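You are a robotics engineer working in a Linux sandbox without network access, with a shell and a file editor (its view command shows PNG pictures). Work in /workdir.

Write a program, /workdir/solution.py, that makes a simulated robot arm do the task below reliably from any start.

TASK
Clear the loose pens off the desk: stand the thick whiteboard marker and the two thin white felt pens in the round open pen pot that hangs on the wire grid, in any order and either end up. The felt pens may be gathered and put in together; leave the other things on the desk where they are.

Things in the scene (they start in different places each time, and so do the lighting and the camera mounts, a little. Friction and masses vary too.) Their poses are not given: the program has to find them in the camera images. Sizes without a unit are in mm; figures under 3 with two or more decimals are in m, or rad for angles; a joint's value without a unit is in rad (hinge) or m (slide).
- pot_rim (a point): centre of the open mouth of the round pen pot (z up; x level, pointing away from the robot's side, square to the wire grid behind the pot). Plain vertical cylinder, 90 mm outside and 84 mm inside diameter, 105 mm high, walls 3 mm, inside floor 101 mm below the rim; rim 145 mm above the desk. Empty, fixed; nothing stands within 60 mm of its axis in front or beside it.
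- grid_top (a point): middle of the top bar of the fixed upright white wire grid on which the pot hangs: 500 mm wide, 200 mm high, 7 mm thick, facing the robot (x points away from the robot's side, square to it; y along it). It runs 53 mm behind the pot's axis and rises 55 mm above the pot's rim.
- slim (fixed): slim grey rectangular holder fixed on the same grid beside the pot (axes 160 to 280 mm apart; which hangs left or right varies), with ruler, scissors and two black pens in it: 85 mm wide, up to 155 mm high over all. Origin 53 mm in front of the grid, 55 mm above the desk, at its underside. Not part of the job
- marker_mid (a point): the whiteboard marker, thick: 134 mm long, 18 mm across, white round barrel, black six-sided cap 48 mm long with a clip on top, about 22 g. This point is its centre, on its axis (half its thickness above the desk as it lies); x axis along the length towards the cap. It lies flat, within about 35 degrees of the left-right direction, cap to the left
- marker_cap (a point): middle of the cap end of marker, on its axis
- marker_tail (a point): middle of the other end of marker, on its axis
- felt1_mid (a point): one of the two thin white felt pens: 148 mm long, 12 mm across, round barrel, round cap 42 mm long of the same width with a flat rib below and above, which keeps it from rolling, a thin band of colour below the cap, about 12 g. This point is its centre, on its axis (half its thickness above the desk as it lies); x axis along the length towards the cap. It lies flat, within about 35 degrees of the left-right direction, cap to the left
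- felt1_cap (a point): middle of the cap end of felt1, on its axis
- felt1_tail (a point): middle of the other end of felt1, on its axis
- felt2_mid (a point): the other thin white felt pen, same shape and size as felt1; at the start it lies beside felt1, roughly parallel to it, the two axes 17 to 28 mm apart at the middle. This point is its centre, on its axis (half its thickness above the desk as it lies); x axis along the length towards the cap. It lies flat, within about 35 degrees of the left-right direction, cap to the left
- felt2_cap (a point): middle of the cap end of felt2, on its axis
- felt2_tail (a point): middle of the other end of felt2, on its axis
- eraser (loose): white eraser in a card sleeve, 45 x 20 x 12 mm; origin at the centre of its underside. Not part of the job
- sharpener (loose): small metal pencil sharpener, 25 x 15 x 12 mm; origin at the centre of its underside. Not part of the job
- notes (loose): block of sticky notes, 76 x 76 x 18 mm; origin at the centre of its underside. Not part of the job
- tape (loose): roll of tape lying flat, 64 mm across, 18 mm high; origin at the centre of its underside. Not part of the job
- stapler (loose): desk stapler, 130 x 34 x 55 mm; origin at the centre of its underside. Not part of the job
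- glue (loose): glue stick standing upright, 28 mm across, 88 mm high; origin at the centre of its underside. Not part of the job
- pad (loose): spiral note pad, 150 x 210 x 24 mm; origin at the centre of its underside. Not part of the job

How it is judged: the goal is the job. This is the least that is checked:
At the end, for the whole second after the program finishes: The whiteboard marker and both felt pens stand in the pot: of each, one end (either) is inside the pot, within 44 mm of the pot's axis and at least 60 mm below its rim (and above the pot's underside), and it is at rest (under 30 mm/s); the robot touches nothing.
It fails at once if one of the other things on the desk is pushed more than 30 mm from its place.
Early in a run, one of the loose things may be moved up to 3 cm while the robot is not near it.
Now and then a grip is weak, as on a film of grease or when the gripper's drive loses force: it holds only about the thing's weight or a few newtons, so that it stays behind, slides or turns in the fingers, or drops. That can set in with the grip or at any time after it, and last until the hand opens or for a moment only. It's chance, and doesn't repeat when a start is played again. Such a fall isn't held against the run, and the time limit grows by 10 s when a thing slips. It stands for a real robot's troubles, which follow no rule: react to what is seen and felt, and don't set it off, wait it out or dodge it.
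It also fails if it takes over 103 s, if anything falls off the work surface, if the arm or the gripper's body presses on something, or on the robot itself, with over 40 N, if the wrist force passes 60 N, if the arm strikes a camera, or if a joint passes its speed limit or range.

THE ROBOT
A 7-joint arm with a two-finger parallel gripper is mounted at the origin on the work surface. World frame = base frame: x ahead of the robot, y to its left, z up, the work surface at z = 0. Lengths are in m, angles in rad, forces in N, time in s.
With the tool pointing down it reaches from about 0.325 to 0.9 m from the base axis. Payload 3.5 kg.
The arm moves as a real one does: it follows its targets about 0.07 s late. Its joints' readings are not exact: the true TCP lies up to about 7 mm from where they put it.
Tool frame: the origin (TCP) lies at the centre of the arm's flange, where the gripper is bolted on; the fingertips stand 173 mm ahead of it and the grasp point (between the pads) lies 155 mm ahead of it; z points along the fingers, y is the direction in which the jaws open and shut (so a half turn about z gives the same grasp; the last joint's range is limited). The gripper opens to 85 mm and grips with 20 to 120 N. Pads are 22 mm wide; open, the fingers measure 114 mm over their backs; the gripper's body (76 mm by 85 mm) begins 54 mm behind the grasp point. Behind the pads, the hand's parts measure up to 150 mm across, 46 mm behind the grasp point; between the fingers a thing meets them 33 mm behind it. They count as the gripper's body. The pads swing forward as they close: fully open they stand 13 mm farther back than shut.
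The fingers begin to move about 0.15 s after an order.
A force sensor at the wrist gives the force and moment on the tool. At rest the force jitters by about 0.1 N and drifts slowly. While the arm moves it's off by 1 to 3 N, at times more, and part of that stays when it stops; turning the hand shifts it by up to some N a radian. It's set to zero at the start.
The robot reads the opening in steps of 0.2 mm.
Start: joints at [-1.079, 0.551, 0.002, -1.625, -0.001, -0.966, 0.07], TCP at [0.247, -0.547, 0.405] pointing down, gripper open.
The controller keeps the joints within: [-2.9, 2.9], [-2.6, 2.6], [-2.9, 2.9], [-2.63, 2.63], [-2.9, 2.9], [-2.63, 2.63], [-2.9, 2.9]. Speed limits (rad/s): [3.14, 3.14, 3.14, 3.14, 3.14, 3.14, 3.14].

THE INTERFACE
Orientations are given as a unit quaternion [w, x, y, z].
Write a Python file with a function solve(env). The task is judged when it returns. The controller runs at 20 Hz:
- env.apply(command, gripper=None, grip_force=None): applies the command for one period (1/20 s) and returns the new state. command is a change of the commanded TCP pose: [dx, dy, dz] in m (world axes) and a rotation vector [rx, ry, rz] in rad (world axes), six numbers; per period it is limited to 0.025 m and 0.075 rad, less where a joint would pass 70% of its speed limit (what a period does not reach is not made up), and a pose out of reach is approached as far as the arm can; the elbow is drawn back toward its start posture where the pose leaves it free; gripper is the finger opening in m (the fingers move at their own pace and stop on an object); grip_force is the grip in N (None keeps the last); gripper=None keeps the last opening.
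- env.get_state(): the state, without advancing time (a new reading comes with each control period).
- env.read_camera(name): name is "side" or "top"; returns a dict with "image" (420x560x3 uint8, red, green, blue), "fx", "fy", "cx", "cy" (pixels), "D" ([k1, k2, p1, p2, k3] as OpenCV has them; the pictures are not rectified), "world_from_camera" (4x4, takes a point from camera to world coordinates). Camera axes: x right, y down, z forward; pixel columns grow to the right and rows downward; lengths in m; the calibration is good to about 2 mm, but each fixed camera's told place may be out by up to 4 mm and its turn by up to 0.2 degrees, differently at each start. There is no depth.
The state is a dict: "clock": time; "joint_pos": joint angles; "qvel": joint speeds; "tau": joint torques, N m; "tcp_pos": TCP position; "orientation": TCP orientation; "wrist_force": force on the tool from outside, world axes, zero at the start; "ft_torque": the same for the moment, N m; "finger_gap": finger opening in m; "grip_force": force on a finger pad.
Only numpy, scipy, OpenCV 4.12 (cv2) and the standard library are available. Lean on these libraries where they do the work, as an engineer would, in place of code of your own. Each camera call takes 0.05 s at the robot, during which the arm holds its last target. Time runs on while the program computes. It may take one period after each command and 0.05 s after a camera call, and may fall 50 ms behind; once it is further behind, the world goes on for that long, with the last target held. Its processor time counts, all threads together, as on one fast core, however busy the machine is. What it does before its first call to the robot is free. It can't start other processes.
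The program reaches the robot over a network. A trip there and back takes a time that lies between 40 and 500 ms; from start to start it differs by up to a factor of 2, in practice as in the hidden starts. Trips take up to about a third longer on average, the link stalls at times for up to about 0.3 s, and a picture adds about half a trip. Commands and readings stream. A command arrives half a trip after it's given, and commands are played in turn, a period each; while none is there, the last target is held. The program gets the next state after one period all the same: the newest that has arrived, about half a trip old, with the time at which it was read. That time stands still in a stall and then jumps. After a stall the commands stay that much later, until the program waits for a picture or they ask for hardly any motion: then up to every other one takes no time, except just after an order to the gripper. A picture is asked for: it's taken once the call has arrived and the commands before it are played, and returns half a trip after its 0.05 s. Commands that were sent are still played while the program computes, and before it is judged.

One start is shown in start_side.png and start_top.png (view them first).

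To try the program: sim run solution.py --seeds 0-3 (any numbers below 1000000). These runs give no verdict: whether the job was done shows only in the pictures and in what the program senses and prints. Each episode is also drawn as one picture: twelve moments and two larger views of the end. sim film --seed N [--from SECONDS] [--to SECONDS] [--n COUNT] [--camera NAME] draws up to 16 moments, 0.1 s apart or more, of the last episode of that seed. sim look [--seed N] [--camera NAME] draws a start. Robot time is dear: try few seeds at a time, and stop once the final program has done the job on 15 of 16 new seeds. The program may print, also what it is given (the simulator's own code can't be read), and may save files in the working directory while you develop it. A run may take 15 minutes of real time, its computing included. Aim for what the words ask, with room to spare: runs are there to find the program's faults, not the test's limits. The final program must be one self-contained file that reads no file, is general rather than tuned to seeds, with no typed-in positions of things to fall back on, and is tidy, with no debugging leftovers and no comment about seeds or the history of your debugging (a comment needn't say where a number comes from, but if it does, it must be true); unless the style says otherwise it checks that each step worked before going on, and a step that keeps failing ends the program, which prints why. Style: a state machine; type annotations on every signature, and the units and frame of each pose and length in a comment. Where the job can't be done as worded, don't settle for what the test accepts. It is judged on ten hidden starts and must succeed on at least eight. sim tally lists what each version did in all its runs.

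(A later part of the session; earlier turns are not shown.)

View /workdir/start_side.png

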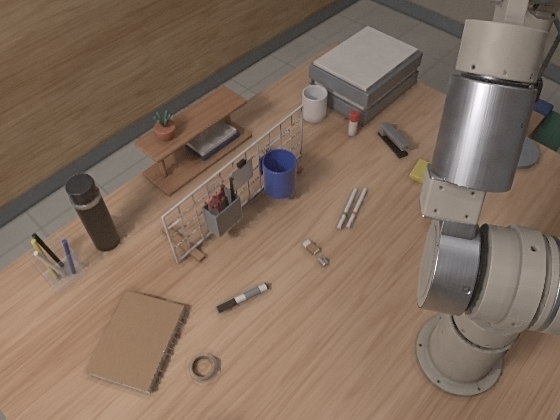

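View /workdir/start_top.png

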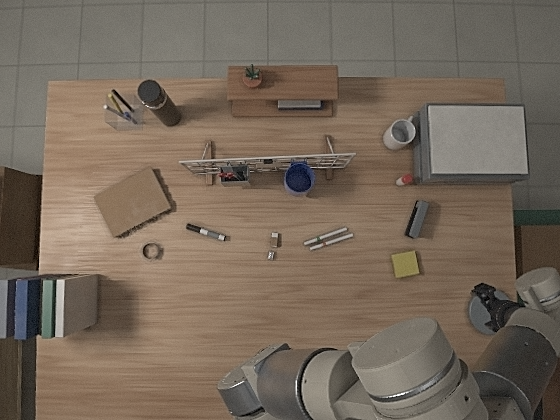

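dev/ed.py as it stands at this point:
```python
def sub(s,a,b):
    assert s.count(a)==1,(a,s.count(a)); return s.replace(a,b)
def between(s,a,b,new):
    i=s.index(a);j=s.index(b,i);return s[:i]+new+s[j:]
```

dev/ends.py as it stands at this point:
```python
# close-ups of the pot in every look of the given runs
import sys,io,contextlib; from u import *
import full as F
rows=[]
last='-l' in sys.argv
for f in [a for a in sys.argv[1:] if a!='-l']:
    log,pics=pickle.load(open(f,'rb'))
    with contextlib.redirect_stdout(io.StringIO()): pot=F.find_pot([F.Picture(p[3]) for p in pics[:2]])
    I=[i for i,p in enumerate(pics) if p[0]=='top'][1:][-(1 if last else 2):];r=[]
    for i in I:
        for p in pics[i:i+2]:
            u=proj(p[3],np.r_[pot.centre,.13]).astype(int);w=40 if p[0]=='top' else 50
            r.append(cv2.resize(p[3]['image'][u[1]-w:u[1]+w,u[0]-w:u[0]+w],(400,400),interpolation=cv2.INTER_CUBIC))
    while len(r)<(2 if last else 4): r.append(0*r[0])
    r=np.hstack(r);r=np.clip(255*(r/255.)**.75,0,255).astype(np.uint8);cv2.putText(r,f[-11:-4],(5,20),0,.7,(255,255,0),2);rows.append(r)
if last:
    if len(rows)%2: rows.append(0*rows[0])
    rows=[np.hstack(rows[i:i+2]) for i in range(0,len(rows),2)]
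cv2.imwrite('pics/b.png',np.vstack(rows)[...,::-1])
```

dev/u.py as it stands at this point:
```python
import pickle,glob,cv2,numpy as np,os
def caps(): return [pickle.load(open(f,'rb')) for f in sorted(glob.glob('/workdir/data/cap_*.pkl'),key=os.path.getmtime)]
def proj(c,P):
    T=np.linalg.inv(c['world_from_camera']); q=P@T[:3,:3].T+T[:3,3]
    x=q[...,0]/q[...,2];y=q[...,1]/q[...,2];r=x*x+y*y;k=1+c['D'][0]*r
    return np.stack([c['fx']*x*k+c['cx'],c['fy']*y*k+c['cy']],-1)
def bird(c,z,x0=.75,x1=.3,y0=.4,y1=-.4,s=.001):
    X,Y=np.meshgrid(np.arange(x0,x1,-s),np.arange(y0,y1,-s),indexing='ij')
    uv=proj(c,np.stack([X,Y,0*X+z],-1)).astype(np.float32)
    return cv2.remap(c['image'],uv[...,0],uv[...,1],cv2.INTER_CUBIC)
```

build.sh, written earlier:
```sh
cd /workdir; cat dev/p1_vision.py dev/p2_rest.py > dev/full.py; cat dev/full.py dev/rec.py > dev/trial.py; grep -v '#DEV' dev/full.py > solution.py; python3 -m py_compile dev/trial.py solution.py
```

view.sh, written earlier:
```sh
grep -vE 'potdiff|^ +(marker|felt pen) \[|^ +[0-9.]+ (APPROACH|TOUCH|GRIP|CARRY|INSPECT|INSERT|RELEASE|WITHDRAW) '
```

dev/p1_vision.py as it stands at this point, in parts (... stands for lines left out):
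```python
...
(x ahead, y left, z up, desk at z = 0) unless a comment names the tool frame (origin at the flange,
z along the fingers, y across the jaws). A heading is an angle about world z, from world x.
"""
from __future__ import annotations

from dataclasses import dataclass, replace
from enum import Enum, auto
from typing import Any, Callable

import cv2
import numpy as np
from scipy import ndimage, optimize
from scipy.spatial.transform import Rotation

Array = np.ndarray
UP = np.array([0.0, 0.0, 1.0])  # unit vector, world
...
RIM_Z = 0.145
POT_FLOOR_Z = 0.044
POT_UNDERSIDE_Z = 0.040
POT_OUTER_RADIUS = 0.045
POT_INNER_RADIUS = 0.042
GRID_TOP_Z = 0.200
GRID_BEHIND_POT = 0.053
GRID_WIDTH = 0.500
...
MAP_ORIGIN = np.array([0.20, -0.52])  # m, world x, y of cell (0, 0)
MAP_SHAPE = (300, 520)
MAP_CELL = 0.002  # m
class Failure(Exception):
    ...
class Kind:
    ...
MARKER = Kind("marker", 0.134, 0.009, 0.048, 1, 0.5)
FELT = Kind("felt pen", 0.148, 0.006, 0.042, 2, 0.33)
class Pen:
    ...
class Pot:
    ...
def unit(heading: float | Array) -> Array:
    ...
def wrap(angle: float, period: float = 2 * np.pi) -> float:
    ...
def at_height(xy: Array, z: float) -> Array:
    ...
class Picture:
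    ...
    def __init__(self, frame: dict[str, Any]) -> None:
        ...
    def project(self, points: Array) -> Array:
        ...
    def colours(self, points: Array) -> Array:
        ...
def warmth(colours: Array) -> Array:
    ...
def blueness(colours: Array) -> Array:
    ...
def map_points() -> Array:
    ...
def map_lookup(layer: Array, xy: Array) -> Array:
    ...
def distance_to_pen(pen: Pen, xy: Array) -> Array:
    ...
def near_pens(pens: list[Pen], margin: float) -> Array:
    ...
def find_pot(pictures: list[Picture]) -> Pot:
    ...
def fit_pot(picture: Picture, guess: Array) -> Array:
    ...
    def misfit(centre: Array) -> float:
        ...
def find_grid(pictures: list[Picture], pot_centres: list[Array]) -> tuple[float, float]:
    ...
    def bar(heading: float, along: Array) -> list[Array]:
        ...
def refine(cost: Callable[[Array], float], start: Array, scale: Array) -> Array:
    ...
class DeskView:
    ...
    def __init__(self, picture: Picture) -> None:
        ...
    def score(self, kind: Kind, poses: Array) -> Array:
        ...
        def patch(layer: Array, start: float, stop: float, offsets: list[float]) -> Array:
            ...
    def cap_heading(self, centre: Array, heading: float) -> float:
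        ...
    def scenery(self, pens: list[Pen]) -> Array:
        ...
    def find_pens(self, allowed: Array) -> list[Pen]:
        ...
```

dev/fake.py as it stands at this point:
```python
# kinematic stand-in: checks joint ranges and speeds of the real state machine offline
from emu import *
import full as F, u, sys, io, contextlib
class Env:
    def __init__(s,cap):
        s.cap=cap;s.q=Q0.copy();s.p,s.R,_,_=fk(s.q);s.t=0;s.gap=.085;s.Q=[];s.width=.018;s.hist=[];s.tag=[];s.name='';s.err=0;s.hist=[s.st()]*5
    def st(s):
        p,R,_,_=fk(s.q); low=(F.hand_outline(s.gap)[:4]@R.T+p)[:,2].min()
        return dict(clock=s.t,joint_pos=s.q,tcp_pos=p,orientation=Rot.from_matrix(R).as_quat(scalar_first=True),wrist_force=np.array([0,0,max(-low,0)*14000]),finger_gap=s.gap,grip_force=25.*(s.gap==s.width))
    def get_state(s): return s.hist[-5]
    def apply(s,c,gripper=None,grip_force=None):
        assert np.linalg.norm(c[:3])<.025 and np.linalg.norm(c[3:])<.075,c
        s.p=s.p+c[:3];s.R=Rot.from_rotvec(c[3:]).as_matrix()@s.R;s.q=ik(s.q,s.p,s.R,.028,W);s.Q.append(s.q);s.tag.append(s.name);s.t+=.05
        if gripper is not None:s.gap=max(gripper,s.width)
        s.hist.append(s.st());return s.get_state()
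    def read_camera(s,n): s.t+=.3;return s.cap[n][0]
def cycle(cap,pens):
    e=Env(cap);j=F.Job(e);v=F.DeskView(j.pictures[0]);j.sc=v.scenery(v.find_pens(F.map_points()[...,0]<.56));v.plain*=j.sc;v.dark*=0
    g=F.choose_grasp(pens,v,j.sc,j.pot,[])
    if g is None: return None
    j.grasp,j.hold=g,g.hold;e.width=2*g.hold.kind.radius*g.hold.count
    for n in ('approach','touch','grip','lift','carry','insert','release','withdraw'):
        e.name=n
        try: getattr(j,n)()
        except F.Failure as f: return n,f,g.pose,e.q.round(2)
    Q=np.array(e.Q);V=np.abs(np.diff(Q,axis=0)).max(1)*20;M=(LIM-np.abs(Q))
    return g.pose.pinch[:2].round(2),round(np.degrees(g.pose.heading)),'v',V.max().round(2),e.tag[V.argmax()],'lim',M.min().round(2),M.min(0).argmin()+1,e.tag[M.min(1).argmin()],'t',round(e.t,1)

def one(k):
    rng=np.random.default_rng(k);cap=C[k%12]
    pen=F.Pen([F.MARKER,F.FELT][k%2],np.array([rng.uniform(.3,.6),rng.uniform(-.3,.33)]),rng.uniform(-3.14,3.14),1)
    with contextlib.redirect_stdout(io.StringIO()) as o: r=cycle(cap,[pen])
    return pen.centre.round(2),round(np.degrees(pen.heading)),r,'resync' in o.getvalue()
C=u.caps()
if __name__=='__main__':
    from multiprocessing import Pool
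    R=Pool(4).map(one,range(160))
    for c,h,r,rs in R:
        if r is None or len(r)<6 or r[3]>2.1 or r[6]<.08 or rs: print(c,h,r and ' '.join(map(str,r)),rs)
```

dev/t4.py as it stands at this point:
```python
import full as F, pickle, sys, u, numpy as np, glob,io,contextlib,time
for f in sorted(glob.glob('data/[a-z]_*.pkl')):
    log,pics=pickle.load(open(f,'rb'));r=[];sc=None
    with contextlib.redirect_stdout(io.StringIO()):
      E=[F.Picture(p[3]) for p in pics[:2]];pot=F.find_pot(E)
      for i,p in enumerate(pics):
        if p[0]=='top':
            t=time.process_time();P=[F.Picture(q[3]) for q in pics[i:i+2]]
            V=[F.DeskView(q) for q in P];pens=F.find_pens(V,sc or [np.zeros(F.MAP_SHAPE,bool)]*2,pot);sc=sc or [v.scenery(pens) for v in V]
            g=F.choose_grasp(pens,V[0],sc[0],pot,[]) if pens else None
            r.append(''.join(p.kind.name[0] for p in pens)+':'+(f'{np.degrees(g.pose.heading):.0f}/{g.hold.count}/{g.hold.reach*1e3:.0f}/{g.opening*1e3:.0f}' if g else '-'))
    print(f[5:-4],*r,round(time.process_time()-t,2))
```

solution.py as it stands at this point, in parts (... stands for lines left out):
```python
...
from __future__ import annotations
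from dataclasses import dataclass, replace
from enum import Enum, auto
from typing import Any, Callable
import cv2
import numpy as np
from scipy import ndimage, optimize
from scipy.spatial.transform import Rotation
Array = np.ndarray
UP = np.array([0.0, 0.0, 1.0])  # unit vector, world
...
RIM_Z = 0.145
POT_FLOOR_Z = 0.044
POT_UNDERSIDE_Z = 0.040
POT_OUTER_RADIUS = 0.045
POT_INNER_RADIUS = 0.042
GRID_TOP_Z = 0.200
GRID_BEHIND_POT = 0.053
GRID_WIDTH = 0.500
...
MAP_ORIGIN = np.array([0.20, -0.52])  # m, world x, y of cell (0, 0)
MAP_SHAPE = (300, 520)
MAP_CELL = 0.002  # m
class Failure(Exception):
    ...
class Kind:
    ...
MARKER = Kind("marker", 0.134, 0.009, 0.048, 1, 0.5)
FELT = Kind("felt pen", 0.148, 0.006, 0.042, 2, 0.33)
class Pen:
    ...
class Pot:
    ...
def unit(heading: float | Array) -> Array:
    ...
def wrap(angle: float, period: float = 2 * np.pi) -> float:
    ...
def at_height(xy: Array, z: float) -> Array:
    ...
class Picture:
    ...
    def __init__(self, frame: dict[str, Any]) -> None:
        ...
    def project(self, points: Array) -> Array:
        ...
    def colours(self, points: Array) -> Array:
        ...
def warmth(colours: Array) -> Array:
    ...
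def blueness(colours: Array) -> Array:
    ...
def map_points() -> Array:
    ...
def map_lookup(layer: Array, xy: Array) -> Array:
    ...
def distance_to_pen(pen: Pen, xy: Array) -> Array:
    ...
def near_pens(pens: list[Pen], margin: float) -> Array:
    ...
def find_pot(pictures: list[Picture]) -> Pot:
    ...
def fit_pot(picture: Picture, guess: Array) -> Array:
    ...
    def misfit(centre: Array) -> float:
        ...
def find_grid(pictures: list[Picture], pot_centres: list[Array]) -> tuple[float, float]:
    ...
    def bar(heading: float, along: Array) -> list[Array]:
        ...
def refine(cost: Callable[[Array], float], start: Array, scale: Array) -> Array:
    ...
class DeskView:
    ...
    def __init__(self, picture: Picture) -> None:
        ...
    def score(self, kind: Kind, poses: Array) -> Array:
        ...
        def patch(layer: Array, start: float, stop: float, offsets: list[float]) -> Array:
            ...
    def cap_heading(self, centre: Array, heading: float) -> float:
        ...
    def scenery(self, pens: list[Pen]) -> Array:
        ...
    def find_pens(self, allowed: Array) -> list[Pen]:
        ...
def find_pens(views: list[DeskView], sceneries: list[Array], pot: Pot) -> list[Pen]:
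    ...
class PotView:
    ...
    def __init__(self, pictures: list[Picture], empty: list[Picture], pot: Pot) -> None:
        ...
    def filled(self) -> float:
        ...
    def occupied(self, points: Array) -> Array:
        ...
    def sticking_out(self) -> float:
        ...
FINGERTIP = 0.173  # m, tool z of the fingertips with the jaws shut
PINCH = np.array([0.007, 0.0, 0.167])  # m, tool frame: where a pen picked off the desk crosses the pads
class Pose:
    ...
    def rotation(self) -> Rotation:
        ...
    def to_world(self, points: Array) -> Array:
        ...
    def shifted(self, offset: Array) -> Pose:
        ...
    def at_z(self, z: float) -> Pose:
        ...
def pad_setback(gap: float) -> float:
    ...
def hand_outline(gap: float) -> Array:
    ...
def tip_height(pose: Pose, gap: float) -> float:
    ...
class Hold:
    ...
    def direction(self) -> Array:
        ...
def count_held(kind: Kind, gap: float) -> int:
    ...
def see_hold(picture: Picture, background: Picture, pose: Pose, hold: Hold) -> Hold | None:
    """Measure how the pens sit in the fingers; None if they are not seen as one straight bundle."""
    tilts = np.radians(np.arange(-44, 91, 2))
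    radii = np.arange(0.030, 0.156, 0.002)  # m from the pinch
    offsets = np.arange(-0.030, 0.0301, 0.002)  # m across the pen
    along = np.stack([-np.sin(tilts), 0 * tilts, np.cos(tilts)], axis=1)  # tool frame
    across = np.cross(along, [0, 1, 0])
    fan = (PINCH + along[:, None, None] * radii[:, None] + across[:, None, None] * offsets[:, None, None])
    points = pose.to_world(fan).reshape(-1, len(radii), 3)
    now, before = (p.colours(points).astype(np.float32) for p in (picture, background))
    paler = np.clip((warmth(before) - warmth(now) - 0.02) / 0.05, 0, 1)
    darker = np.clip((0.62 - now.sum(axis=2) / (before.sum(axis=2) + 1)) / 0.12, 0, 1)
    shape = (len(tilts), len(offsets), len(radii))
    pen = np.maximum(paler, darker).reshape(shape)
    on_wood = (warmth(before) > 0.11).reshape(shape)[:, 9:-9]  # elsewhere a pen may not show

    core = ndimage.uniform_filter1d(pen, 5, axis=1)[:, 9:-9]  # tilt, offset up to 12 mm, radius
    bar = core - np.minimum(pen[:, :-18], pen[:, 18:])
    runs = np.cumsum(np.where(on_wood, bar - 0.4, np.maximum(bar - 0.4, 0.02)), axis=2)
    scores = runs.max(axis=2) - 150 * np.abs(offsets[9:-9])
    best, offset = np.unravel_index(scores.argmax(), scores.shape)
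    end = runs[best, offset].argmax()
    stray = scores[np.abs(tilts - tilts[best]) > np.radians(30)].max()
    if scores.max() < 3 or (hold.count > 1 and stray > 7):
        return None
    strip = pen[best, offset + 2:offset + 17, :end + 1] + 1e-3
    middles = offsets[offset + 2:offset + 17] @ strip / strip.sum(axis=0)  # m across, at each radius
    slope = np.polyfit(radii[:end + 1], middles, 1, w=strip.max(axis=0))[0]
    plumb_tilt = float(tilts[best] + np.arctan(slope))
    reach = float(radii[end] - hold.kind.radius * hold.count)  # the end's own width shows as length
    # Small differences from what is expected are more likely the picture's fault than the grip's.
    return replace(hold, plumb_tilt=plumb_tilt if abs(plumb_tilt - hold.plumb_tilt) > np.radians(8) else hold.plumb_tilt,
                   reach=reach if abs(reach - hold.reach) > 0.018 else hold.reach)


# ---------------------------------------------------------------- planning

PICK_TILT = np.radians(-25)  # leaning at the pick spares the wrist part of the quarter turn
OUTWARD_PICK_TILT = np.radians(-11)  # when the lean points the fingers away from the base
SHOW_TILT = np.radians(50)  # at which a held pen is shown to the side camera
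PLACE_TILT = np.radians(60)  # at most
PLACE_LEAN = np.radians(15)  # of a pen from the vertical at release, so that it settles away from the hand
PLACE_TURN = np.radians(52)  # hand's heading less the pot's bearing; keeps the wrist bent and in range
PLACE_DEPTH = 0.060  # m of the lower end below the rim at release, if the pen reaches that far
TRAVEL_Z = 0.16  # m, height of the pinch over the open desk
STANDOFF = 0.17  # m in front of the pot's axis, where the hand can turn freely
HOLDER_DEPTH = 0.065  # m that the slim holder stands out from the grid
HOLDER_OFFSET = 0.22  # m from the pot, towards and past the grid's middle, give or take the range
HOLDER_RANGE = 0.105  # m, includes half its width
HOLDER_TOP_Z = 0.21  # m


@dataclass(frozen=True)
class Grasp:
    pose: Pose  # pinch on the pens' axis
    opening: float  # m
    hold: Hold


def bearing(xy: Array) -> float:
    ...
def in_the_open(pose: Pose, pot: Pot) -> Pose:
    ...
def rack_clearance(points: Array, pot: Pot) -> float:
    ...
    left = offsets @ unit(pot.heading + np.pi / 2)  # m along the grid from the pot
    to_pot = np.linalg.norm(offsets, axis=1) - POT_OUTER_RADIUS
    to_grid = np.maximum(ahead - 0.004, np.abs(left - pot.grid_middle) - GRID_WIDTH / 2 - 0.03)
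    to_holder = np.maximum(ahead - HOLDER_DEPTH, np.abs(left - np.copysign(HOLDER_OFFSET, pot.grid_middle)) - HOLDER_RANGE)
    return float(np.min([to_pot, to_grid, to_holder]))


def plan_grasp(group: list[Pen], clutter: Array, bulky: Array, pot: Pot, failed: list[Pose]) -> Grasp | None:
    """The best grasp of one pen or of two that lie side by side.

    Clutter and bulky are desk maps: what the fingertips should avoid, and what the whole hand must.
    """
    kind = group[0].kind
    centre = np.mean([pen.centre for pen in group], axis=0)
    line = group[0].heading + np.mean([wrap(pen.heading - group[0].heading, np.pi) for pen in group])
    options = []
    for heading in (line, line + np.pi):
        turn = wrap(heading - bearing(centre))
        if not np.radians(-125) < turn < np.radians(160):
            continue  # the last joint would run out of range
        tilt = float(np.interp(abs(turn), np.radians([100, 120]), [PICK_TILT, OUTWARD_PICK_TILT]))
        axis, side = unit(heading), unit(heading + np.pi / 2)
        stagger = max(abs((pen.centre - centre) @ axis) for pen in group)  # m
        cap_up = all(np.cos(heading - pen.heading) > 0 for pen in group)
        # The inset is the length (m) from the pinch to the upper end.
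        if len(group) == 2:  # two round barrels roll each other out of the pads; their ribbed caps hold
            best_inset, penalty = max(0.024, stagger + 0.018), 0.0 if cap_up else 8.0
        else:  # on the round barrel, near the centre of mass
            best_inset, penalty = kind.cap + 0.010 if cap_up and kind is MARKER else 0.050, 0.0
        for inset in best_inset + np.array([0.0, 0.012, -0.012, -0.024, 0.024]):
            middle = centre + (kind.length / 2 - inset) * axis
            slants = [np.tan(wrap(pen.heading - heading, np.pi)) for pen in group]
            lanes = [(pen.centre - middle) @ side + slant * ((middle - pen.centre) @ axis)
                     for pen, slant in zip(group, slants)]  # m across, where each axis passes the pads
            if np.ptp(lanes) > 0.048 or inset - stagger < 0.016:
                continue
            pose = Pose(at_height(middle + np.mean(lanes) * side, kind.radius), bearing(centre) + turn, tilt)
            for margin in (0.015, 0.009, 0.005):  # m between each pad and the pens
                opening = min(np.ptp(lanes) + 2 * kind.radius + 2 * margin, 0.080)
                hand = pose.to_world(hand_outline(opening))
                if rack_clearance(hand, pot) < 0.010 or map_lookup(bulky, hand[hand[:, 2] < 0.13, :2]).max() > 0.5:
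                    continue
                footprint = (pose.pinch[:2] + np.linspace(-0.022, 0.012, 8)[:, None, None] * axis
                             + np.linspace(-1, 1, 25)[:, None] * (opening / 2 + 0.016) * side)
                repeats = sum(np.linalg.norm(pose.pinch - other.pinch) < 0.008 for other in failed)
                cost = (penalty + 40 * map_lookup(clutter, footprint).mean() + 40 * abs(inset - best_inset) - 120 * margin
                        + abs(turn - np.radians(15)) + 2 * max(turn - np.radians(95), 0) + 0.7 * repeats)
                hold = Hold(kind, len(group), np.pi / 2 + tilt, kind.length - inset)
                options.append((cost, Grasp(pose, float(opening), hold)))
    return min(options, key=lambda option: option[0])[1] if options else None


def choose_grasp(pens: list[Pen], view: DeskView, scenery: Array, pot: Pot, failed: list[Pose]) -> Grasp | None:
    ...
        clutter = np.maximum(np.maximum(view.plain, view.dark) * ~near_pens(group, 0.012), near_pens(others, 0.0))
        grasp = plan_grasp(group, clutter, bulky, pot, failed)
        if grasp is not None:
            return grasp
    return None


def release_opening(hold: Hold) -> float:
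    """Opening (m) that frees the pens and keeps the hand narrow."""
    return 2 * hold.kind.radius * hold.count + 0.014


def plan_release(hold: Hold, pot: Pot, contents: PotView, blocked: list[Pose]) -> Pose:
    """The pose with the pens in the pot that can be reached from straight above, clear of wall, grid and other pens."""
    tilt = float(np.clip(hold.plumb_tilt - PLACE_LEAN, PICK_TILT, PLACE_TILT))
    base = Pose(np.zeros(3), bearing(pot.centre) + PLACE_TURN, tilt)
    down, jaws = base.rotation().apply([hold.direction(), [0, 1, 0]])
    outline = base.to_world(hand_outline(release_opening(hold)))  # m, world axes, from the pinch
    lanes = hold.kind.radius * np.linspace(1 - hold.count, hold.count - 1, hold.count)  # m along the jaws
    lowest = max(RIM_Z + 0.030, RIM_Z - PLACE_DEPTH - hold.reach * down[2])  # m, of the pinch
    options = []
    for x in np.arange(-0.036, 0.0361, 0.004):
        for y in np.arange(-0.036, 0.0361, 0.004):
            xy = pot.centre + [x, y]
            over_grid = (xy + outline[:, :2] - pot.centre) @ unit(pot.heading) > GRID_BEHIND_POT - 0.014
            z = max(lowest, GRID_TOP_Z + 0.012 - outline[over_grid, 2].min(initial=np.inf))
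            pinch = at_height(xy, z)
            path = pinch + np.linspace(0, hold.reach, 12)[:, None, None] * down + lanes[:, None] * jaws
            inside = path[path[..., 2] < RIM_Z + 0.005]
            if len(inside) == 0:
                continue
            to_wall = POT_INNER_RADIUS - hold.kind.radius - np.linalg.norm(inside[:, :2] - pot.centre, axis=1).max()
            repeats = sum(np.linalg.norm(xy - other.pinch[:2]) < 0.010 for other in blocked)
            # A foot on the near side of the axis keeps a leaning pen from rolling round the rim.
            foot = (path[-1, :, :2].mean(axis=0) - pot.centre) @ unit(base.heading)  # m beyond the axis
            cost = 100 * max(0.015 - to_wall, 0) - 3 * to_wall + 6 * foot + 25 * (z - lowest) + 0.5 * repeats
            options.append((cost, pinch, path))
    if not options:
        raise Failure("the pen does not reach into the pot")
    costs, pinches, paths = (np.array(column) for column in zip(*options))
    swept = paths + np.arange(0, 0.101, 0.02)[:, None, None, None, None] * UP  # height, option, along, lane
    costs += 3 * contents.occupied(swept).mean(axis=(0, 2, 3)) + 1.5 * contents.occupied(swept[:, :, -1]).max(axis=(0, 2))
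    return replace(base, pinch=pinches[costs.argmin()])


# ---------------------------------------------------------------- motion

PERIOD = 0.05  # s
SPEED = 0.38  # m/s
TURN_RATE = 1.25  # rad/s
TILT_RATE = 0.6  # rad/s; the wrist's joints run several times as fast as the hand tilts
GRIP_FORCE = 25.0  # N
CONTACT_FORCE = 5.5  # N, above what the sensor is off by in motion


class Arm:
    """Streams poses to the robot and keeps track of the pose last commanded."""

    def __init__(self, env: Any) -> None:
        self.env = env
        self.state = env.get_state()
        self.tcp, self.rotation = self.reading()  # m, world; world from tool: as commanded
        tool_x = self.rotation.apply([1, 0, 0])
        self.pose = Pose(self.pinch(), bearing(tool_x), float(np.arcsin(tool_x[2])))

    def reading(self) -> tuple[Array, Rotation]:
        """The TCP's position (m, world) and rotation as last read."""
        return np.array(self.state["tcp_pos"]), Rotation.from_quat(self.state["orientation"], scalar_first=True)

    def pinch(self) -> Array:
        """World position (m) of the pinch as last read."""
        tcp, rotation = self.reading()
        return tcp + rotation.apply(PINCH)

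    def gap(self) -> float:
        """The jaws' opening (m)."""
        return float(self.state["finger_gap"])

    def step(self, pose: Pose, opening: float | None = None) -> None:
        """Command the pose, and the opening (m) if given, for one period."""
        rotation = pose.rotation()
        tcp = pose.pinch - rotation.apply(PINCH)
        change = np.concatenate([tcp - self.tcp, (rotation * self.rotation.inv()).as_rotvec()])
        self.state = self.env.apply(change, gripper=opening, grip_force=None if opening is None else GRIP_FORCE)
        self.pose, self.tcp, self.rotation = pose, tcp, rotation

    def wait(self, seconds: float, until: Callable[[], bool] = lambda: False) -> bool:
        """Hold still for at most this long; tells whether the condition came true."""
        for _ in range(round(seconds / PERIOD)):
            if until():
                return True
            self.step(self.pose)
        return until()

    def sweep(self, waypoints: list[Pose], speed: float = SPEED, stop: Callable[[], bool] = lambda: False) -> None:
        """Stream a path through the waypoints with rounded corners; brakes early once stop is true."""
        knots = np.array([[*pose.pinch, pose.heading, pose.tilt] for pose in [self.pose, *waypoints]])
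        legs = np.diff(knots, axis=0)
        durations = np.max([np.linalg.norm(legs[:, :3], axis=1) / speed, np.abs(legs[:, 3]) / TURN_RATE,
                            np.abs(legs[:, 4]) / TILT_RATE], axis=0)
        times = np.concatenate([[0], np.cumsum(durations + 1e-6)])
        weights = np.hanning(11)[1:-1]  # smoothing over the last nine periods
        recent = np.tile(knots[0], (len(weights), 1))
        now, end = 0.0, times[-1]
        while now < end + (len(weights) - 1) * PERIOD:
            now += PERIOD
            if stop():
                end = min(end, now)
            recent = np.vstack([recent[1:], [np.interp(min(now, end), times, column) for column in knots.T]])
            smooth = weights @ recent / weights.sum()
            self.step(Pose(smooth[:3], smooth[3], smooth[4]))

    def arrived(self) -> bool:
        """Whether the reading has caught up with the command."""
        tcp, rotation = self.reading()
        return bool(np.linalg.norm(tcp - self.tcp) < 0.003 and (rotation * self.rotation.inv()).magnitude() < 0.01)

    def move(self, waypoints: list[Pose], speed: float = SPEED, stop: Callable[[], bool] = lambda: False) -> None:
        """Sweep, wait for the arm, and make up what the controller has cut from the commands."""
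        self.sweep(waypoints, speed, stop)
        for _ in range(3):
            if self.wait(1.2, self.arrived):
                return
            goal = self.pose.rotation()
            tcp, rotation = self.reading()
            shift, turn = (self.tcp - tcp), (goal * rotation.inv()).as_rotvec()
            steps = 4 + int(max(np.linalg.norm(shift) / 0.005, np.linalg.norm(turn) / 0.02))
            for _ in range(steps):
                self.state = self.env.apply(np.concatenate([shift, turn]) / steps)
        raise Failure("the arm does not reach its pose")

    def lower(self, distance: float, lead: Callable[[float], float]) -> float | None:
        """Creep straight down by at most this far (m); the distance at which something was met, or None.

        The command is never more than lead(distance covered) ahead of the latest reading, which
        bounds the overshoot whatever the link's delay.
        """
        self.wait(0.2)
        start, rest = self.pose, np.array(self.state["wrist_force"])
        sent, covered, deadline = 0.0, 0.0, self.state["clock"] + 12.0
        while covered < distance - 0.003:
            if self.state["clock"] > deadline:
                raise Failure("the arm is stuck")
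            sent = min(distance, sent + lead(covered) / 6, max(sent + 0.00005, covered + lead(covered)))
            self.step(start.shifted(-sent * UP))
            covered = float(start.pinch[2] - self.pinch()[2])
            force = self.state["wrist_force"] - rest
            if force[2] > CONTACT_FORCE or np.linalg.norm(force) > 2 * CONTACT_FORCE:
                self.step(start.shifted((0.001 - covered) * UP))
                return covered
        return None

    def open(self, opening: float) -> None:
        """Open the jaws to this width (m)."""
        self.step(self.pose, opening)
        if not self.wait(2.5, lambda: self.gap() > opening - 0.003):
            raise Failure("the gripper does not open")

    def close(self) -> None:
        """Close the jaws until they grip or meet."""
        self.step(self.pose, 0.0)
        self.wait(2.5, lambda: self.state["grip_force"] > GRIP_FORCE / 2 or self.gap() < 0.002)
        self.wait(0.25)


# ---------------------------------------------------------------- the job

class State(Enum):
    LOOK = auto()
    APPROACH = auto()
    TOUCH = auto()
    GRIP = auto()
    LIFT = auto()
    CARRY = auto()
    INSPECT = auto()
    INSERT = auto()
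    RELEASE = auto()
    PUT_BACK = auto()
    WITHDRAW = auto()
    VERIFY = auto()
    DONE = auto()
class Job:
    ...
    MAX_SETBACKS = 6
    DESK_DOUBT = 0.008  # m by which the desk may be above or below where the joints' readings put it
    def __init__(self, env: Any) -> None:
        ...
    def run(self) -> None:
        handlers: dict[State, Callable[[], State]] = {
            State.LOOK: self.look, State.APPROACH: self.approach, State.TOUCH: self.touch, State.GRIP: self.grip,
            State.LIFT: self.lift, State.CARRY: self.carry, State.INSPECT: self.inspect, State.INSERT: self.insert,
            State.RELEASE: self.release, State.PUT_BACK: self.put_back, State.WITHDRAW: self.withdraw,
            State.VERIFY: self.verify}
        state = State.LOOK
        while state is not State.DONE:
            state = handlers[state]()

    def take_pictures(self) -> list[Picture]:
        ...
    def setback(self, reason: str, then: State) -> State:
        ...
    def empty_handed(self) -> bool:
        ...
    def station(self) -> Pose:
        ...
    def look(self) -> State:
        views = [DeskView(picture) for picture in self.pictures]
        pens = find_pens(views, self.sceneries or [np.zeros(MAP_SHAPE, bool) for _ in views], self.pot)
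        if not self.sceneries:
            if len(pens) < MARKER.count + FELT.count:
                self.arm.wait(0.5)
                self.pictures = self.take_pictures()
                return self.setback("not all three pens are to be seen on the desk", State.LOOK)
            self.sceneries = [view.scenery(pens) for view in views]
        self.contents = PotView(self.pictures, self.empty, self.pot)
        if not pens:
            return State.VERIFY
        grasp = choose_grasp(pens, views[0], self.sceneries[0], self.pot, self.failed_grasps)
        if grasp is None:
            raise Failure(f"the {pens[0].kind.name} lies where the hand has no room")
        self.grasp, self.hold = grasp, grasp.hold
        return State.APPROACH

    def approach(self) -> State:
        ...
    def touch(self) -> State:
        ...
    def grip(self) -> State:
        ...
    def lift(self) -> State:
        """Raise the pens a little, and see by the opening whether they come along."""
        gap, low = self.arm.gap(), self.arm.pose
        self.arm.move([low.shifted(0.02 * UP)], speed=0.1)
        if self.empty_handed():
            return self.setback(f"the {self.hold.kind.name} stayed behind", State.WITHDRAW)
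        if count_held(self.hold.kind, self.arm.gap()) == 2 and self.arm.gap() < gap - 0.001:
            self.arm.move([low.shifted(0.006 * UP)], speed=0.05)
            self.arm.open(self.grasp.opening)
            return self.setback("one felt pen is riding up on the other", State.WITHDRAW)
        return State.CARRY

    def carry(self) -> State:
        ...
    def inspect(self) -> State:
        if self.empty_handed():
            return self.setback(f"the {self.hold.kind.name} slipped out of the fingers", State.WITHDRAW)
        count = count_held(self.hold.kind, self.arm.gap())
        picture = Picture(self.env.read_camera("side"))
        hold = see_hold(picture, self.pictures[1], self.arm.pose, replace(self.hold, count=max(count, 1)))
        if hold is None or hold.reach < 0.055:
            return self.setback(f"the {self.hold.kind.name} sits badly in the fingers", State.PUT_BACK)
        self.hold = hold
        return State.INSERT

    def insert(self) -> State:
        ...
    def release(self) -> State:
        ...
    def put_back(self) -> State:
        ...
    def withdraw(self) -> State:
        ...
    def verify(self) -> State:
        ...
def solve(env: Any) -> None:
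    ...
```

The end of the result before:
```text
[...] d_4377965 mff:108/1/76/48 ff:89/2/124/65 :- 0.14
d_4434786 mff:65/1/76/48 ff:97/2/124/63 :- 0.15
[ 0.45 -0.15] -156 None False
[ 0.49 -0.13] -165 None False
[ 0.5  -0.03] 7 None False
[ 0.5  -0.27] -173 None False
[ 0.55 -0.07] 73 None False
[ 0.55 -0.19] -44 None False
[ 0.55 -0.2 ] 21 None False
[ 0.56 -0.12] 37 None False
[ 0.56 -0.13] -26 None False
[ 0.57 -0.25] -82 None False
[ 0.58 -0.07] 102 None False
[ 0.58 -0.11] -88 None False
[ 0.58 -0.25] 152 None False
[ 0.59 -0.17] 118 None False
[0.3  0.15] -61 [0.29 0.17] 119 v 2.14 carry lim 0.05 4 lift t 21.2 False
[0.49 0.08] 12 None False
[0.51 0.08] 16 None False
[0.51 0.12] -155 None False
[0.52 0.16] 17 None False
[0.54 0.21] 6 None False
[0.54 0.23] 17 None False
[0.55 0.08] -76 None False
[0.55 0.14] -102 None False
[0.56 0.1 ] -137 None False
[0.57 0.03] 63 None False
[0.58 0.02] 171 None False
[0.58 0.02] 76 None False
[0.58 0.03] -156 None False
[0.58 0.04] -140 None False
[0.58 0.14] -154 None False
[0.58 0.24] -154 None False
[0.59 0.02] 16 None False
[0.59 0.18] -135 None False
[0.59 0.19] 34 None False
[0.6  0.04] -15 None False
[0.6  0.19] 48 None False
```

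```bash
cd /workdir; python3 - <<'E'
import sys; sys.path.insert(0,'dev')
from ed import *
s=open('dev/p2_rest.py').read()
s=sub(s,"    opening: float  # m\n    hold: Hold\n","    opening: float  # m\n    hold: Hold\n    pull: Array | None = None  # m, world x, y: set if the pen is only to be moved into the open by this much\n")
s=between(s,"def plan_grasp(","def release_opening",'''class GraspPlanner:
    """Chooses where to take hold, from the top camera's view of the desk."""

    def __init__(self, pens: list[Pen], view: DeskView, scenery: Array, pot: Pot, failed: list[Pose]) -> None:
        self.pens, self.view, self.pot, self.failed = pens, view, pot, failed
        bulky = ndimage.binary_opening(scenery, np.ones((11, 11)))
        self.bulky = ndimage.binary_dilation(bulky, iterations=5).astype(float)  # desk map: the hand stays off

    def choose(self) -> Grasp | None:
        """The marker first, as thin pens slide past it more easily than it past them; then the felt pens."""
        groups = [[pen] for pen in self.pens]
        felts = [pen for pen in self.pens if pen.kind is FELT]
        if len(felts) == 2 and abs(wrap(felts[0].heading - felts[1].heading, np.pi)) < np.radians(25):
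            groups.insert(len(self.pens) - 2, felts)
        for options in (self.picks, self.pulls):
            for group in groups:
                best = min(options(group), key=lambda option: option[0], default=None)
                if best is not None:
                    return best[1]
        return None

    def clutter(self, group: list[Pen]) -> Array:
        """Desk map (0 to 1) of everything but these pens."""
        others = [pen for pen in self.pens if not any(pen is member for member in group)]
        return np.maximum(np.maximum(self.view.plain, self.view.dark) * ~near_pens(group, 0.012), near_pens(others, 0.0))

    def grasps(self, group: list[Pen], clutter: Array, heading: float, tilt: float,
               inset: float) -> Iterator[tuple[float, Grasp]]:
        """Cost and grasp for each opening that has room, pinching at the inset (m) from the end towards the heading."""
        kind, axis, side = group[0].kind, unit(heading), unit(heading + np.pi / 2)
        middle = np.mean([pen.centre for pen in group], axis=0) + (kind.length / 2 - inset) * axis
        along = np.array([(middle - pen.centre) @ axis for pen in group])  # m from each centre to the pads
        lanes = [(pen.centre - middle) @ side + run * np.tan(pen.heading - heading)
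                 for pen, run in zip(group, along)]  # m across, where each axis passes the pads
        if np.ptp(lanes) > 0.048 or np.abs(along).max() > kind.length / 2 - 0.015:
            return
        pose = Pose(at_height(middle + np.mean(lanes) * side, kind.radius), heading, tilt)
        repeats = sum(np.linalg.norm(pose.pinch - other.pinch) < 0.008 for other in self.failed)
        for margin in (0.015, 0.009, 0.005):  # m between each pad and the pens
            opening = float(min(np.ptp(lanes) + 2 * kind.radius + 2 * margin, 0.080))
            hand = pose.to_world(hand_outline(opening))
            if rack_clearance(hand, self.pot) < 0.010 or map_lookup(self.bulky, hand[hand[:, 2] < 0.13, :2]).max() > 0.5:
                continue
            footprint = (pose.pinch[:2] + np.linspace(-0.022, 0.012, 8)[:, None, None] * axis
                         + np.linspace(-1, 1, 25)[:, None] * (opening / 2 + 0.016) * side)
            cost = 40 * map_lookup(clutter, footprint).mean() - 120 * margin + 0.7 * repeats
            yield cost, Grasp(pose, opening, Hold(kind, len(group), np.pi / 2 + tilt, kind.length - inset))

    def picks(self, group: list[Pen]) -> Iterator[tuple[float, Grasp]]:
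        """Costs and grasps near one end that leave the other free to go into the pot."""
        kind, clutter = group[0].kind, self.clutter(group)
        centre = np.mean([pen.centre for pen in group], axis=0)
        line = group[0].heading + np.mean([wrap(pen.heading - group[0].heading, np.pi) for pen in group])
        stagger = abs((group[0].centre - centre) @ unit(line))  # m
        for turn in (wrap(line - bearing(centre)), wrap(line + np.pi - bearing(centre))):
            if not np.radians(-125) < turn < np.radians(160):
                continue  # the last joint would run out of range
            heading = bearing(centre) + turn
            tilt = float(np.interp(abs(turn), np.radians([100, 120]), [PICK_TILT, OUTWARD_PICK_TILT]))
            strain = abs(turn - np.radians(15)) + 2 * max(turn - np.radians(95), 0)
            cap_up = all(np.cos(heading - pen.heading) > 0 for pen in group)
            if len(group) == 2:  # two round barrels roll each other out of the pads; their ribbed caps hold
                best_inset, penalty = max(0.024, stagger + 0.018), 0.0 if cap_up else 8.0
            else:  # on the round barrel, near the centre of mass
                best_inset, penalty = kind.cap + 0.010 if cap_up and kind is MARKER else 0.050, 0.0
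            for shift in (0.0, 0.012, -0.012, 0.024, -0.024):  # m
                if kind.length - best_inset - shift > LEAST_REACH + 0.015:
                    for cost, grasp in self.grasps(group, clutter, heading, tilt, best_inset + shift):
                        yield cost + strain + penalty + 40 * abs(shift), grasp

    def pulls(self, group: list[Pen]) -> Iterator[tuple[float, Grasp]]:
        """Costs and grasps with the hand upright, anywhere along a pen, to move it to a free place in the open."""
        if len(group) > 1:
            return
        pen, clutter = group[0], self.clutter(group)
        back = (pen.centre - self.pot.centre) @ unit(self.pot.heading) + STANDOFF + 0.04  # m
        if back < 0.02:
            return
        shifts = [-(back + more) * unit(self.pot.heading) + aside * unit(self.pot.heading + np.pi / 2)
                  for more in (0.0, 0.03) for aside in (0.0, -0.04, 0.04)]  # m, world x, y
        pull = min(shifts, key=lambda shift: clutter[near_pens([replace(pen, centre=pen.centre + shift)], 0.04)].sum())
        heading = bearing(pen.centre) + wrap(pen.heading - bearing(pen.centre), np.pi)
        for inset in np.linspace(0.016, pen.kind.length - 0.016, 11):
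            for cost, grasp in self.grasps(group, clutter, heading, 0.0, inset):
                yield cost + 10 * abs(inset - pen.kind.length / 2), replace(grasp, pull=pull)


''')
s=sub(s,"TRAVEL_Z = ","LEAST_REACH = 0.055  # m of pen beyond the pinch that is enough to get it into the pot\nTRAVEL_Z = ")
s=sub(s,"hold.reach < 0.055","hold.reach < LEAST_REACH")
s=sub(s,"choose_grasp(pens, views[0], self.sceneries[0], self.pot, self.failed_grasps)","GraspPlanner(pens, views[0], self.sceneries[0], self.pot, self.failed_grasps).choose()")
s=sub(s,'''        return State.CARRY

''','''        return State.CARRY if self.grasp.pull is None else State.PULL

    def pull(self) -> State:
        """Move a pen that lies too near the rack into the open, low enough to pass under the pot."""
        moved = self.arm.pose.shifted(at_height(self.grasp.pull, 0.0))
        self.arm.move([moved], speed=0.15)
        self.arm.lower(0.017, lambda covered: 0.0033)
        self.arm.open(self.grasp.opening)
        return self.setback(f"the {self.hold.kind.name} lay too near the rack and had to be moved", State.WITHDRAW)

''')
s=sub(s,"    CARRY = auto()","    PULL = auto()\n    CARRY = auto()")
s=between(s,"            State.LIFT: self.lift","        state = State.LOOK","""            State.LIFT: self.lift, State.PULL: self.pull, State.CARRY: self.carry, State.INSPECT: self.inspect,
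            State.INSERT: self.insert, State.RELEASE: self.release, State.PUT_BACK: self.put_back,
            State.WITHDRAW: self.withdraw, State.VERIFY: self.verify}
""")
open('dev/p2_rest.py','w').write(s)
s=open('dev/p1_vision.py').read()
s=sub(s,"Any, Callable","Any, Callable, Iterator")
open('dev/p1_vision.py','w').write(s)
s=open('dev/fake.py').read()
s=sub(s,"F.choose_grasp(pens,v,j.sc,j.pot,[])","F.GraspPlanner(pens,v,j.sc,j.pot,[]).choose()")
s=sub(s,"in ('approach','touch','grip','lift','carry','insert','release','withdraw'):","in ('approach','touch','grip','lift')+(('carry','insert','release') if g.pull is None else ('pull',))+('withdraw',):")
open('dev/fake.py','w').write(s)
E
sed -i 's/F.choose_grasp(pens,V\[0\],sc\[0\],pot,\[\])/F.GraspPlanner(pens,V[0],sc[0],pot,[]).choose()/' dev/t4.py
sh dev/build.sh; python3 dev/t4.py | cut -c1-90; OMP_NUM_THREADS=1 python3 dev/fake.py | sort
cat > dev/inject.py <<'E'

# ---- development fault injection, chosen by start
_step=Arm.step; _S={'n':0,'t':0}
def _mode(env): 
    return MODES[int(abs(env.pics[0][3]['world_from_camera'][0,3])*1e7)]
def step(self,pose,opening=None):
    if opening==0.0: _S['n']+=1
    n,when,extra,dur=_mode(self.env)
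    hit={'lift':pose.pinch[2]>.09,'station':pose.tilt>.8}[when]
    if _S['n']==n and hit and _S['t']==0 and self.state['grip_force']>5:
        _S['t']=1;print('    INJECT',round(self.state['clock'],1)); opening=self.gap()+extra
    elif 0<_S['t']<=dur:
        _S['t']+=1
        if _S['t']>dur: opening=0.0; _S['n']+=10
    _step(self,pose,opening)
Arm.step=step
MODES={4377965:(2,'station',.01,6),4113154:(1,'lift',.0012,8),4285108:(1,'station',.01,6),4284312:(2,'lift',.0014,3)}
E
cat dev/full.py dev/inject.py dev/rec.py > dev/inj.py; python3 -m py_compile dev/inj.py
```

```text
a_4065128 mff:69/1/76/48 mff:69/1/76/48 ff:103/2/124/69 ff:103/2/100/55 ff:109/2/124/55 ff
a_4161889 mff:116/1/76/48 ff:81/2/124/66 ff:85/2/124/62 :- 0.15
a_4294513 mff:79/1/76/48 ff:69/2/123/65 ff:65/2/124/73 ff:68/2/124/80 ff:70/2/123/80 ff:65
b_4038119 mff:120/1/76/48 ff:74/2/124/61 :- 0.15
b_4065128 mff:69/1/76/48 mff:69/1/76/48 ff:103/2/124/69 :- 0.13
b_4071587 mff:115/1/76/48 ff:98/2/123/65 :- 0.22
b_4154276 mff:-97/1/84/48 ff:93/2/124/69 ff:58/1/74/30 0.24
b_4434786 mff:65/1/76/48 ff:97/2/124/63 :- 0.15
c_4071587 mff:115/1/76/48 ff:98/2/123/65 :- 0.15
c_4145740 mff:78/1/76/48 ff:81/2/124/71 0.2
c_4154276 mff:-97/1/84/48 ff:93/2/124/68 :- 0.15
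c_4374714 mff:77/1/76/48 ff:107/2/124/59 :- 0.15
c_4421294 mff:70/1/76/48 ff:77/2/124/63 :- 0.13
c_4434786 mff:65/1/76/48 ff:97/2/124/63 :- 0.17
d_4113154 mff:-96/1/84/48 ff:86/2/124/61 ff:45/2/116/80 :- 0.17
d_4136194 mff:96/1/76/48 ff:84/2/124/65 :- 0.16
d_4145740 mff:78/1/76/48 ff:81/2/124/71 ff:80/2/124/59 :- 0.14
d_4284312 mff:67/1/76/48 ff:94/2/124/62 :- 0.18
d_4285108 mff:93/1/76/48 ff:69/2/124/67 ff:69/2/124/66 :- 0.13
d_4373748 mff:73/1/76/48 mff:73/1/76/48 ff:86/2/124/62 ff:86/2/124/59 :- 0.16
d_4377965 mff:108/1/76/48 ff:89/2/124/65 :- 0.15
d_4434786 mff:65/1/76/48 ff:97/2/124/63 :- 0.15
[ 0.55 -0.07] 73 None False
[ 0.57 -0.25] -82 None False
[ 0.58 -0.07] 102 None False
[ 0.58 -0.11] -88 None False
[ 0.59 -0.17] 118 None False
[0.3  0.15] -61 [0.29 0.17] 119 v 2.14 carry lim 0.05 4 lift t 21.2 False
[0.55 0.14] -102 None False
[0.57 0.03] 63 None False
[0.58 0.02] 76 None False
[0.59 0.19] 34 None False
[0.6  0.19] 48 None False
```

```bash
cd /workdir; (sim run dev/inj.py --seeds 20; sim run dev/inj.py --seeds 22-24) > out4.txt; sh dev/view.sh < out4.txt; for t in $(grep ' tag ' out4.txt | awk '{print $2}'); do cp data/run_$t.pkl data/e_$t.pkl; done; python3 dev/ends.py -l $(grep ' tag ' out4.txt | awk '{print "data/e_"$2".pkl"}')
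```

View /workdir/pics/b.png

```text
seed 20: ran (72.98 s, 1.07 s of it while the program computed)
  peaks (forces smoothed over 0.04 s; joint_speed as a share of its limit): {'wrist_N': 22.75, 'joint_speed': 0.45}
        filled 0.0
        grasp [0.443 0.16  0.009] 108.0 0.048 1 0.076
        desk at -0.0005
    10.6 LIFT [ 0.94  0.99 -0.36 -2.02 -0.3  -0.35 -0.88] 0.0192
        lift 0.0192 0.0192
        hold [62. 69.] 0.097 0.0 14.3 -0.4 expected 65.0 0.076
        release [-0.016  0.001 -0.06 ] [59. 50.]
        met None 0.125 0.019209999999999998
        filled 0.244
        grasp [ 0.433 -0.168  0.006] 88.0 0.065 2 0.124
        desk at 0.0001
    33.5 LIFT [ 0.11  0.92 -0.33 -2.09  0.1  -0.14 -1.73] 0.0226
        lift 0.0226 0.0226
        INJECT 36.9
        hold none -0.301540255546574 -0.39136302471161305
    37.6 s: the felt pen sits badly in the fingers
    37.6 PUT_BACK [-0.4   0.4  -0.05 -2.2   1.25 -0.95 -2.47] 0.0325
        filled 0.241
        grasp [0.54  0.198 0.006] 55.0 0.068 2 0.124
        desk at -0.001
    57.4 LIFT [ 0.53  1.02 -0.02 -1.5  -0.2  -1.03 -0.31] 0.0224
        lift 0.0224 0.0224
        hold [66. 63.] 0.12 -0.006 24.8 -0.3 expected 65.0 0.124
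        release [-0.012 -0.002 -0.06 ] [59. 50.]
        met None 0.125 0.022373999999999998
        filled 0.494
    The marker and both felt pens are in the pot.
    tag 4377965
1 run
seed 22: ran (52.6 s, 0.94 s of it while the program computed)
  peaks (forces smoothed over 0.04 s; joint_speed as a share of its limit): {'wrist_N': 17.97, 'joint_speed': 0.55}
        filled 0.0
        grasp [ 0.441 -0.233  0.009] -96.0 0.048 1 0.084
        desk at -0.0016
    10.0 LIFT [-0.78  0.85  0.2  -1.84  0.34 -0.71  0.75] 0.0167
        lift 0.0167 0.0167
        INJECT 11.1
        hold [66. 63.] 0.109 0.0 18.3 0.6 expected 65.0 0.084
        release [-0.017 -0.003 -0.06 ] [61. 50.]
        met None 0.125 0.01695
        filled 0.238
        grasp [0.446 0.217 0.006] 86.0 0.06 2 0.124
        desk at -0.0007
    35.9 LIFT [ 0.85  0.97 -0.19 -1.82 -0.23 -0.69 -0.58] 0.0224
        lift 0.0224 0.0219
        hold [64. 63.] 0.142 -0.004 24.1 0.4 expected 65.0 0.124
        release [-0.013 -0.01  -0.054] [61. 50.]
        met None 0.119 0.021922
        filled 0.412
    The marker and both felt pens are in the pot.
    tag 4113154
seed 23: ran (88.03 s, 1.32 s of it while the program computed)
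  peaks (forces smoothed over 0.04 s; joint_speed as a share of its limit): {'wrist_N': 19.99, 'joint_speed': 0.44}
        filled 0.0
        grasp [0.458 0.187 0.009] 93.0 0.048 1 0.076
        desk at -0.0007
    9.9 LIFT [ 0.82  0.96 -0.21 -1.89 -0.33 -0.59 -0.64] 0.0192
        lift 0.0192 0.0192
        INJECT 13.4
        hold none 0.1317045390605885 -0.40000000596046864
    14.1 s: the marker sits badly in the fingers
    14.1 PUT_BACK [-0.88  0.5   0.14 -2.23  1.25 -0.85 -2.59] 0.0292
        filled 0.001
        grasp [ 0.477 -0.136  0.006] 69.0 0.065 2 0.124
        desk at -0.0003
    33.9 LIFT [ 0.29  1.01 -0.36 -1.92 -0.21 -0.44 -0.93] 0.0224
        lift 0.0224 0.0219
        hold [62. 61.] 0.122 -0.004 26.0 -0.3 expected 65.0 0.124
        release [-0.018 -0.002 -0.06 ] [44. 50.]
        met None 0.125 0.021922
        filled 0.303
        grasp [ 0.504 -0.052  0.009] 49.0 0.048 1 0.057
        desk at 0.0006
    57.8 LIFT [ 0.01  0.82 -0.06 -1.99  0.13 -0.34 -1.01] 0.0169
        lift 0.0169 0.0169
    58.4 PULL [ 0.01  0.79 -0.07 -1.99  0.13 -0.37 -1.01] 0.0169
    62.5 s: the marker lay too near the rack and had to be moved
        filled 0.306
        grasp [ 0.417 -0.067  0.009] 50.0 0.048 1 0.076
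        desk at -0.0005
    73.6 LIFT [ 0.32  0.95 -0.25 -1.99 -0.16 -0.55 -0.58] 0.0167
        lift 0.0167 0.0167
        hold [64. 63.] 0.075 0.0 16.6 0.3 expected 65.0 0.076
        release [-0.017 -0.003 -0.043] [44. 50.]
        met None 0.108 0.016724
        filled 0.567
    The marker and both felt pens are in the pot.
    tag 4285108
seed 24: ran (43.78 s, 0.86 s of it while the program computed)
  peaks (forces smoothed over 0.04 s; joint_speed as a share of its limit): {'wrist_N': 22.44, 'joint_speed': 0.41}
        filled 0.0
        grasp [0.442 0.241 0.009] 67.0 0.048 1 0.076
        desk at -0.001
    9.0 LIFT [ 0.72  0.95 -0.03 -1.73 -0.22 -0.86 -0.29] 0.0192
        lift 0.0192 0.0192
        hold [66. 64.] 0.097 0.0 23.0 -0.1 expected 65.0 0.076
        release [-0.017  0.003 -0.06 ] [43. 50.]
        met None 0.125 0.019209999999999998
        filled 0.335
        grasp [ 0.439 -0.163  0.006] 94.0 0.061 2 0.124
        desk at 0.0002
    29.3 LIFT [ 0.04  0.88 -0.26 -2.1   0.08 -0.14 -1.85] 0.0224
        lift 0.0224 0.0224
        INJECT 30.4
        hold [70. 70.] 0.122 -0.002 25.8 -0.4 expected 79.0 0.124
        release [-0.018 -0.002 -0.06 ] [43. 55.]
        met None 0.125 0.022147999999999998
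        filled 0.55
    The marker and both felt pens are in the pot.
    tag 4284312
3 run
```

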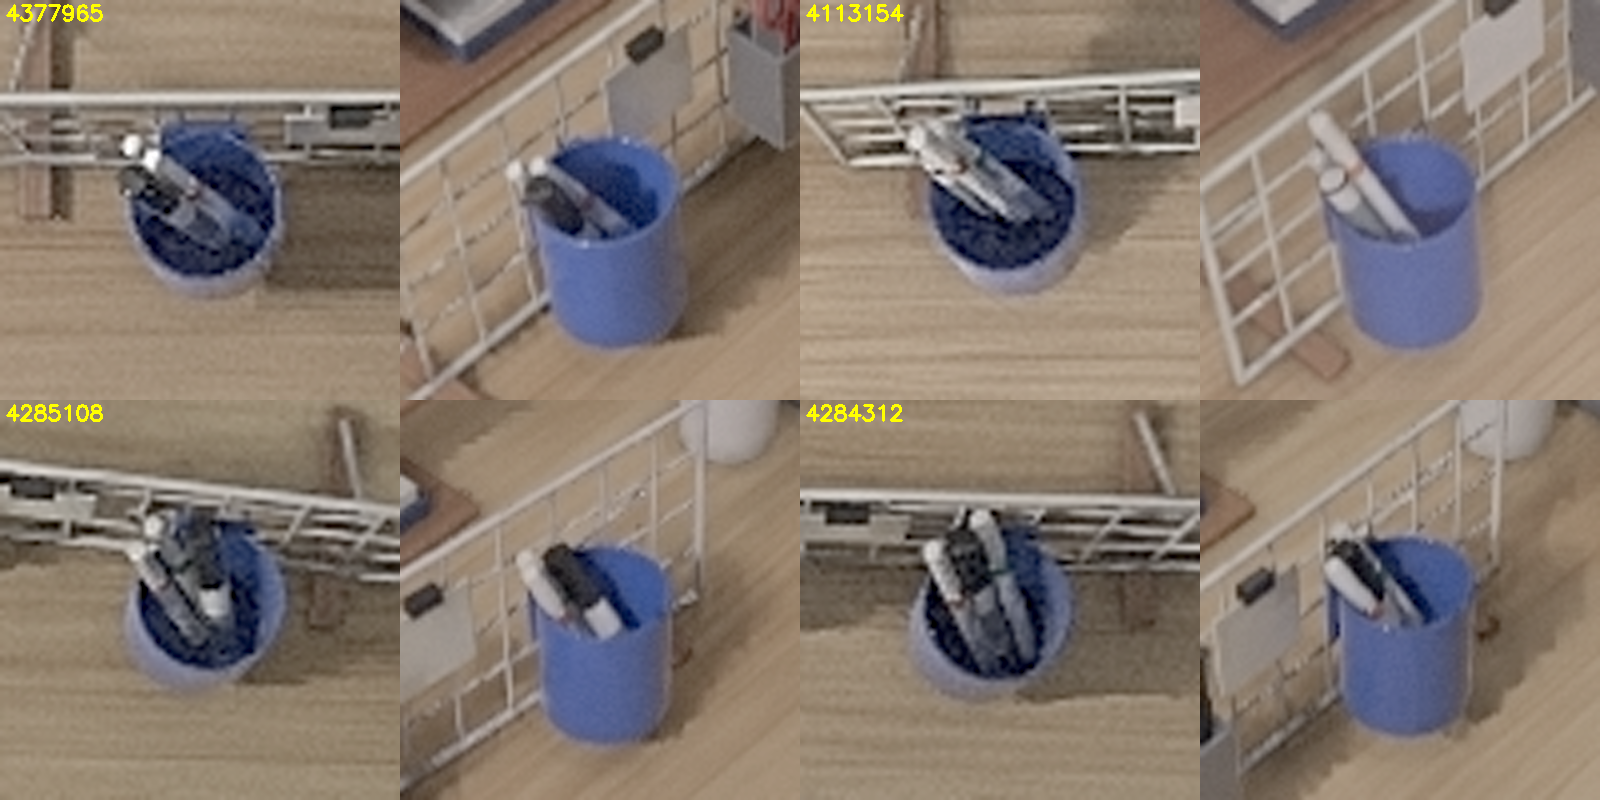

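```bash
cd /workdir; cat > dev/depth.py <<'E'
# height of the felt pens' colour bands (100 mm from their lower ends) over the rim, by two-view voting
import sys,io,contextlib; from u import *
import full as F
for f in sys.argv[1:]:
    log,pics=pickle.load(open(f,'rb'))
    with contextlib.redirect_stdout(io.StringIO()):
        E=[F.Picture(p[3]) for p in pics[:2]];pot=F.find_pot(E);cs=[F.fit_pot(p,pot.centre) for p in E]
    i=[i for i,p in enumerate(pics) if p[0]=='top'][-1];P=[F.Picture(p[3]) for p in pics[i:i+2]]
    g=np.stack(np.meshgrid(np.arange(-.05,.051,.002),np.arange(-.05,.051,.002),np.arange(-.04,.041,.002),indexing='ij'),-1).reshape(-1,3);g=g[np.hypot(g[:,0],g[:,1])<.046]
    out=[]
    for name in('orange','green'):
        v=[]
        for p,c in zip(P,cs):
            im=cv2.GaussianBlur(p.image.astype(np.float32),(0,0),.6)+8;r,gg,b=np.moveaxis(im,-1,0)
            m=(r-gg)/(r+gg)-.5*np.abs(gg-b)/(gg+b) if name=='orange' else (gg-np.maximum(r,b*.9))/(r+gg)
            m=m-cv2.GaussianBlur(m,(0,0),3);uv=p.project(g+np.r_[c,.145]);v.append(F.ndimage.map_coordinates(m,uv.T[::-1],order=1))
        s=np.minimum(*v);k=(np.maximum(v[0],0)*np.maximum(v[1],0)).argmax()
        out.append('%s z%+3.0f r%2.0f (%.3f)'%(name,g[k,2]*1e3,np.hypot(*g[k,:2])*1e3,s[k]))
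    print(f[5:-4],*out)
E
python3 dev/depth.py data/[cde]_*.pkl
```

```text
c_4071587 orange z -8 r12 (0.069) green z-36 r10 (0.086)
c_4145740 orange z +0 r41 (0.055) green z-36 r14 (0.062)
c_4154276 orange z-22 r14 (0.090) green z -8 r22 (0.113)
c_4374714 orange z-18 r23 (0.064) green z +0 r44 (0.070)
c_4421294 orange z +2 r45 (0.052) green z -2 r46 (0.063)
c_4434786 orange z-24 r16 (0.041) green z-18 r29 (0.039)
d_4113154 orange z-14 r22 (0.082) green z-18 r20 (0.088)
d_4136194 orange z +0 r44 (0.038) green z+10 r39 (0.036)
d_4145740 orange z -2 r46 (0.047) green z -4 r44 (0.073)
d_4284312 orange z -8 r12 (0.072) green z-24 r 8 (0.087)
d_4285108 orange z-40 r23 (0.075) green z-40 r23 (0.118)
d_4373748 orange z -2 r45 (0.039) green z+36 r14 (0.032)
d_4377965 orange z-22 r18 (0.069) green z-40 r17 (0.116)
d_4434786 orange z-14 r12 (0.041) green z-18 r23 (0.046)
e_4113154 orange z+28 r23 (0.066) green z-40 r17 (0.068)
e_4284312 orange z -4 r30 (0.072) green z+14 r27 (0.087)
e_4285108 orange z-40 r15 (0.080) green z-38 r15 (0.143)
e_4377965 orange z-16 r11 (0.085) green z-36 r11 (0.113)
```

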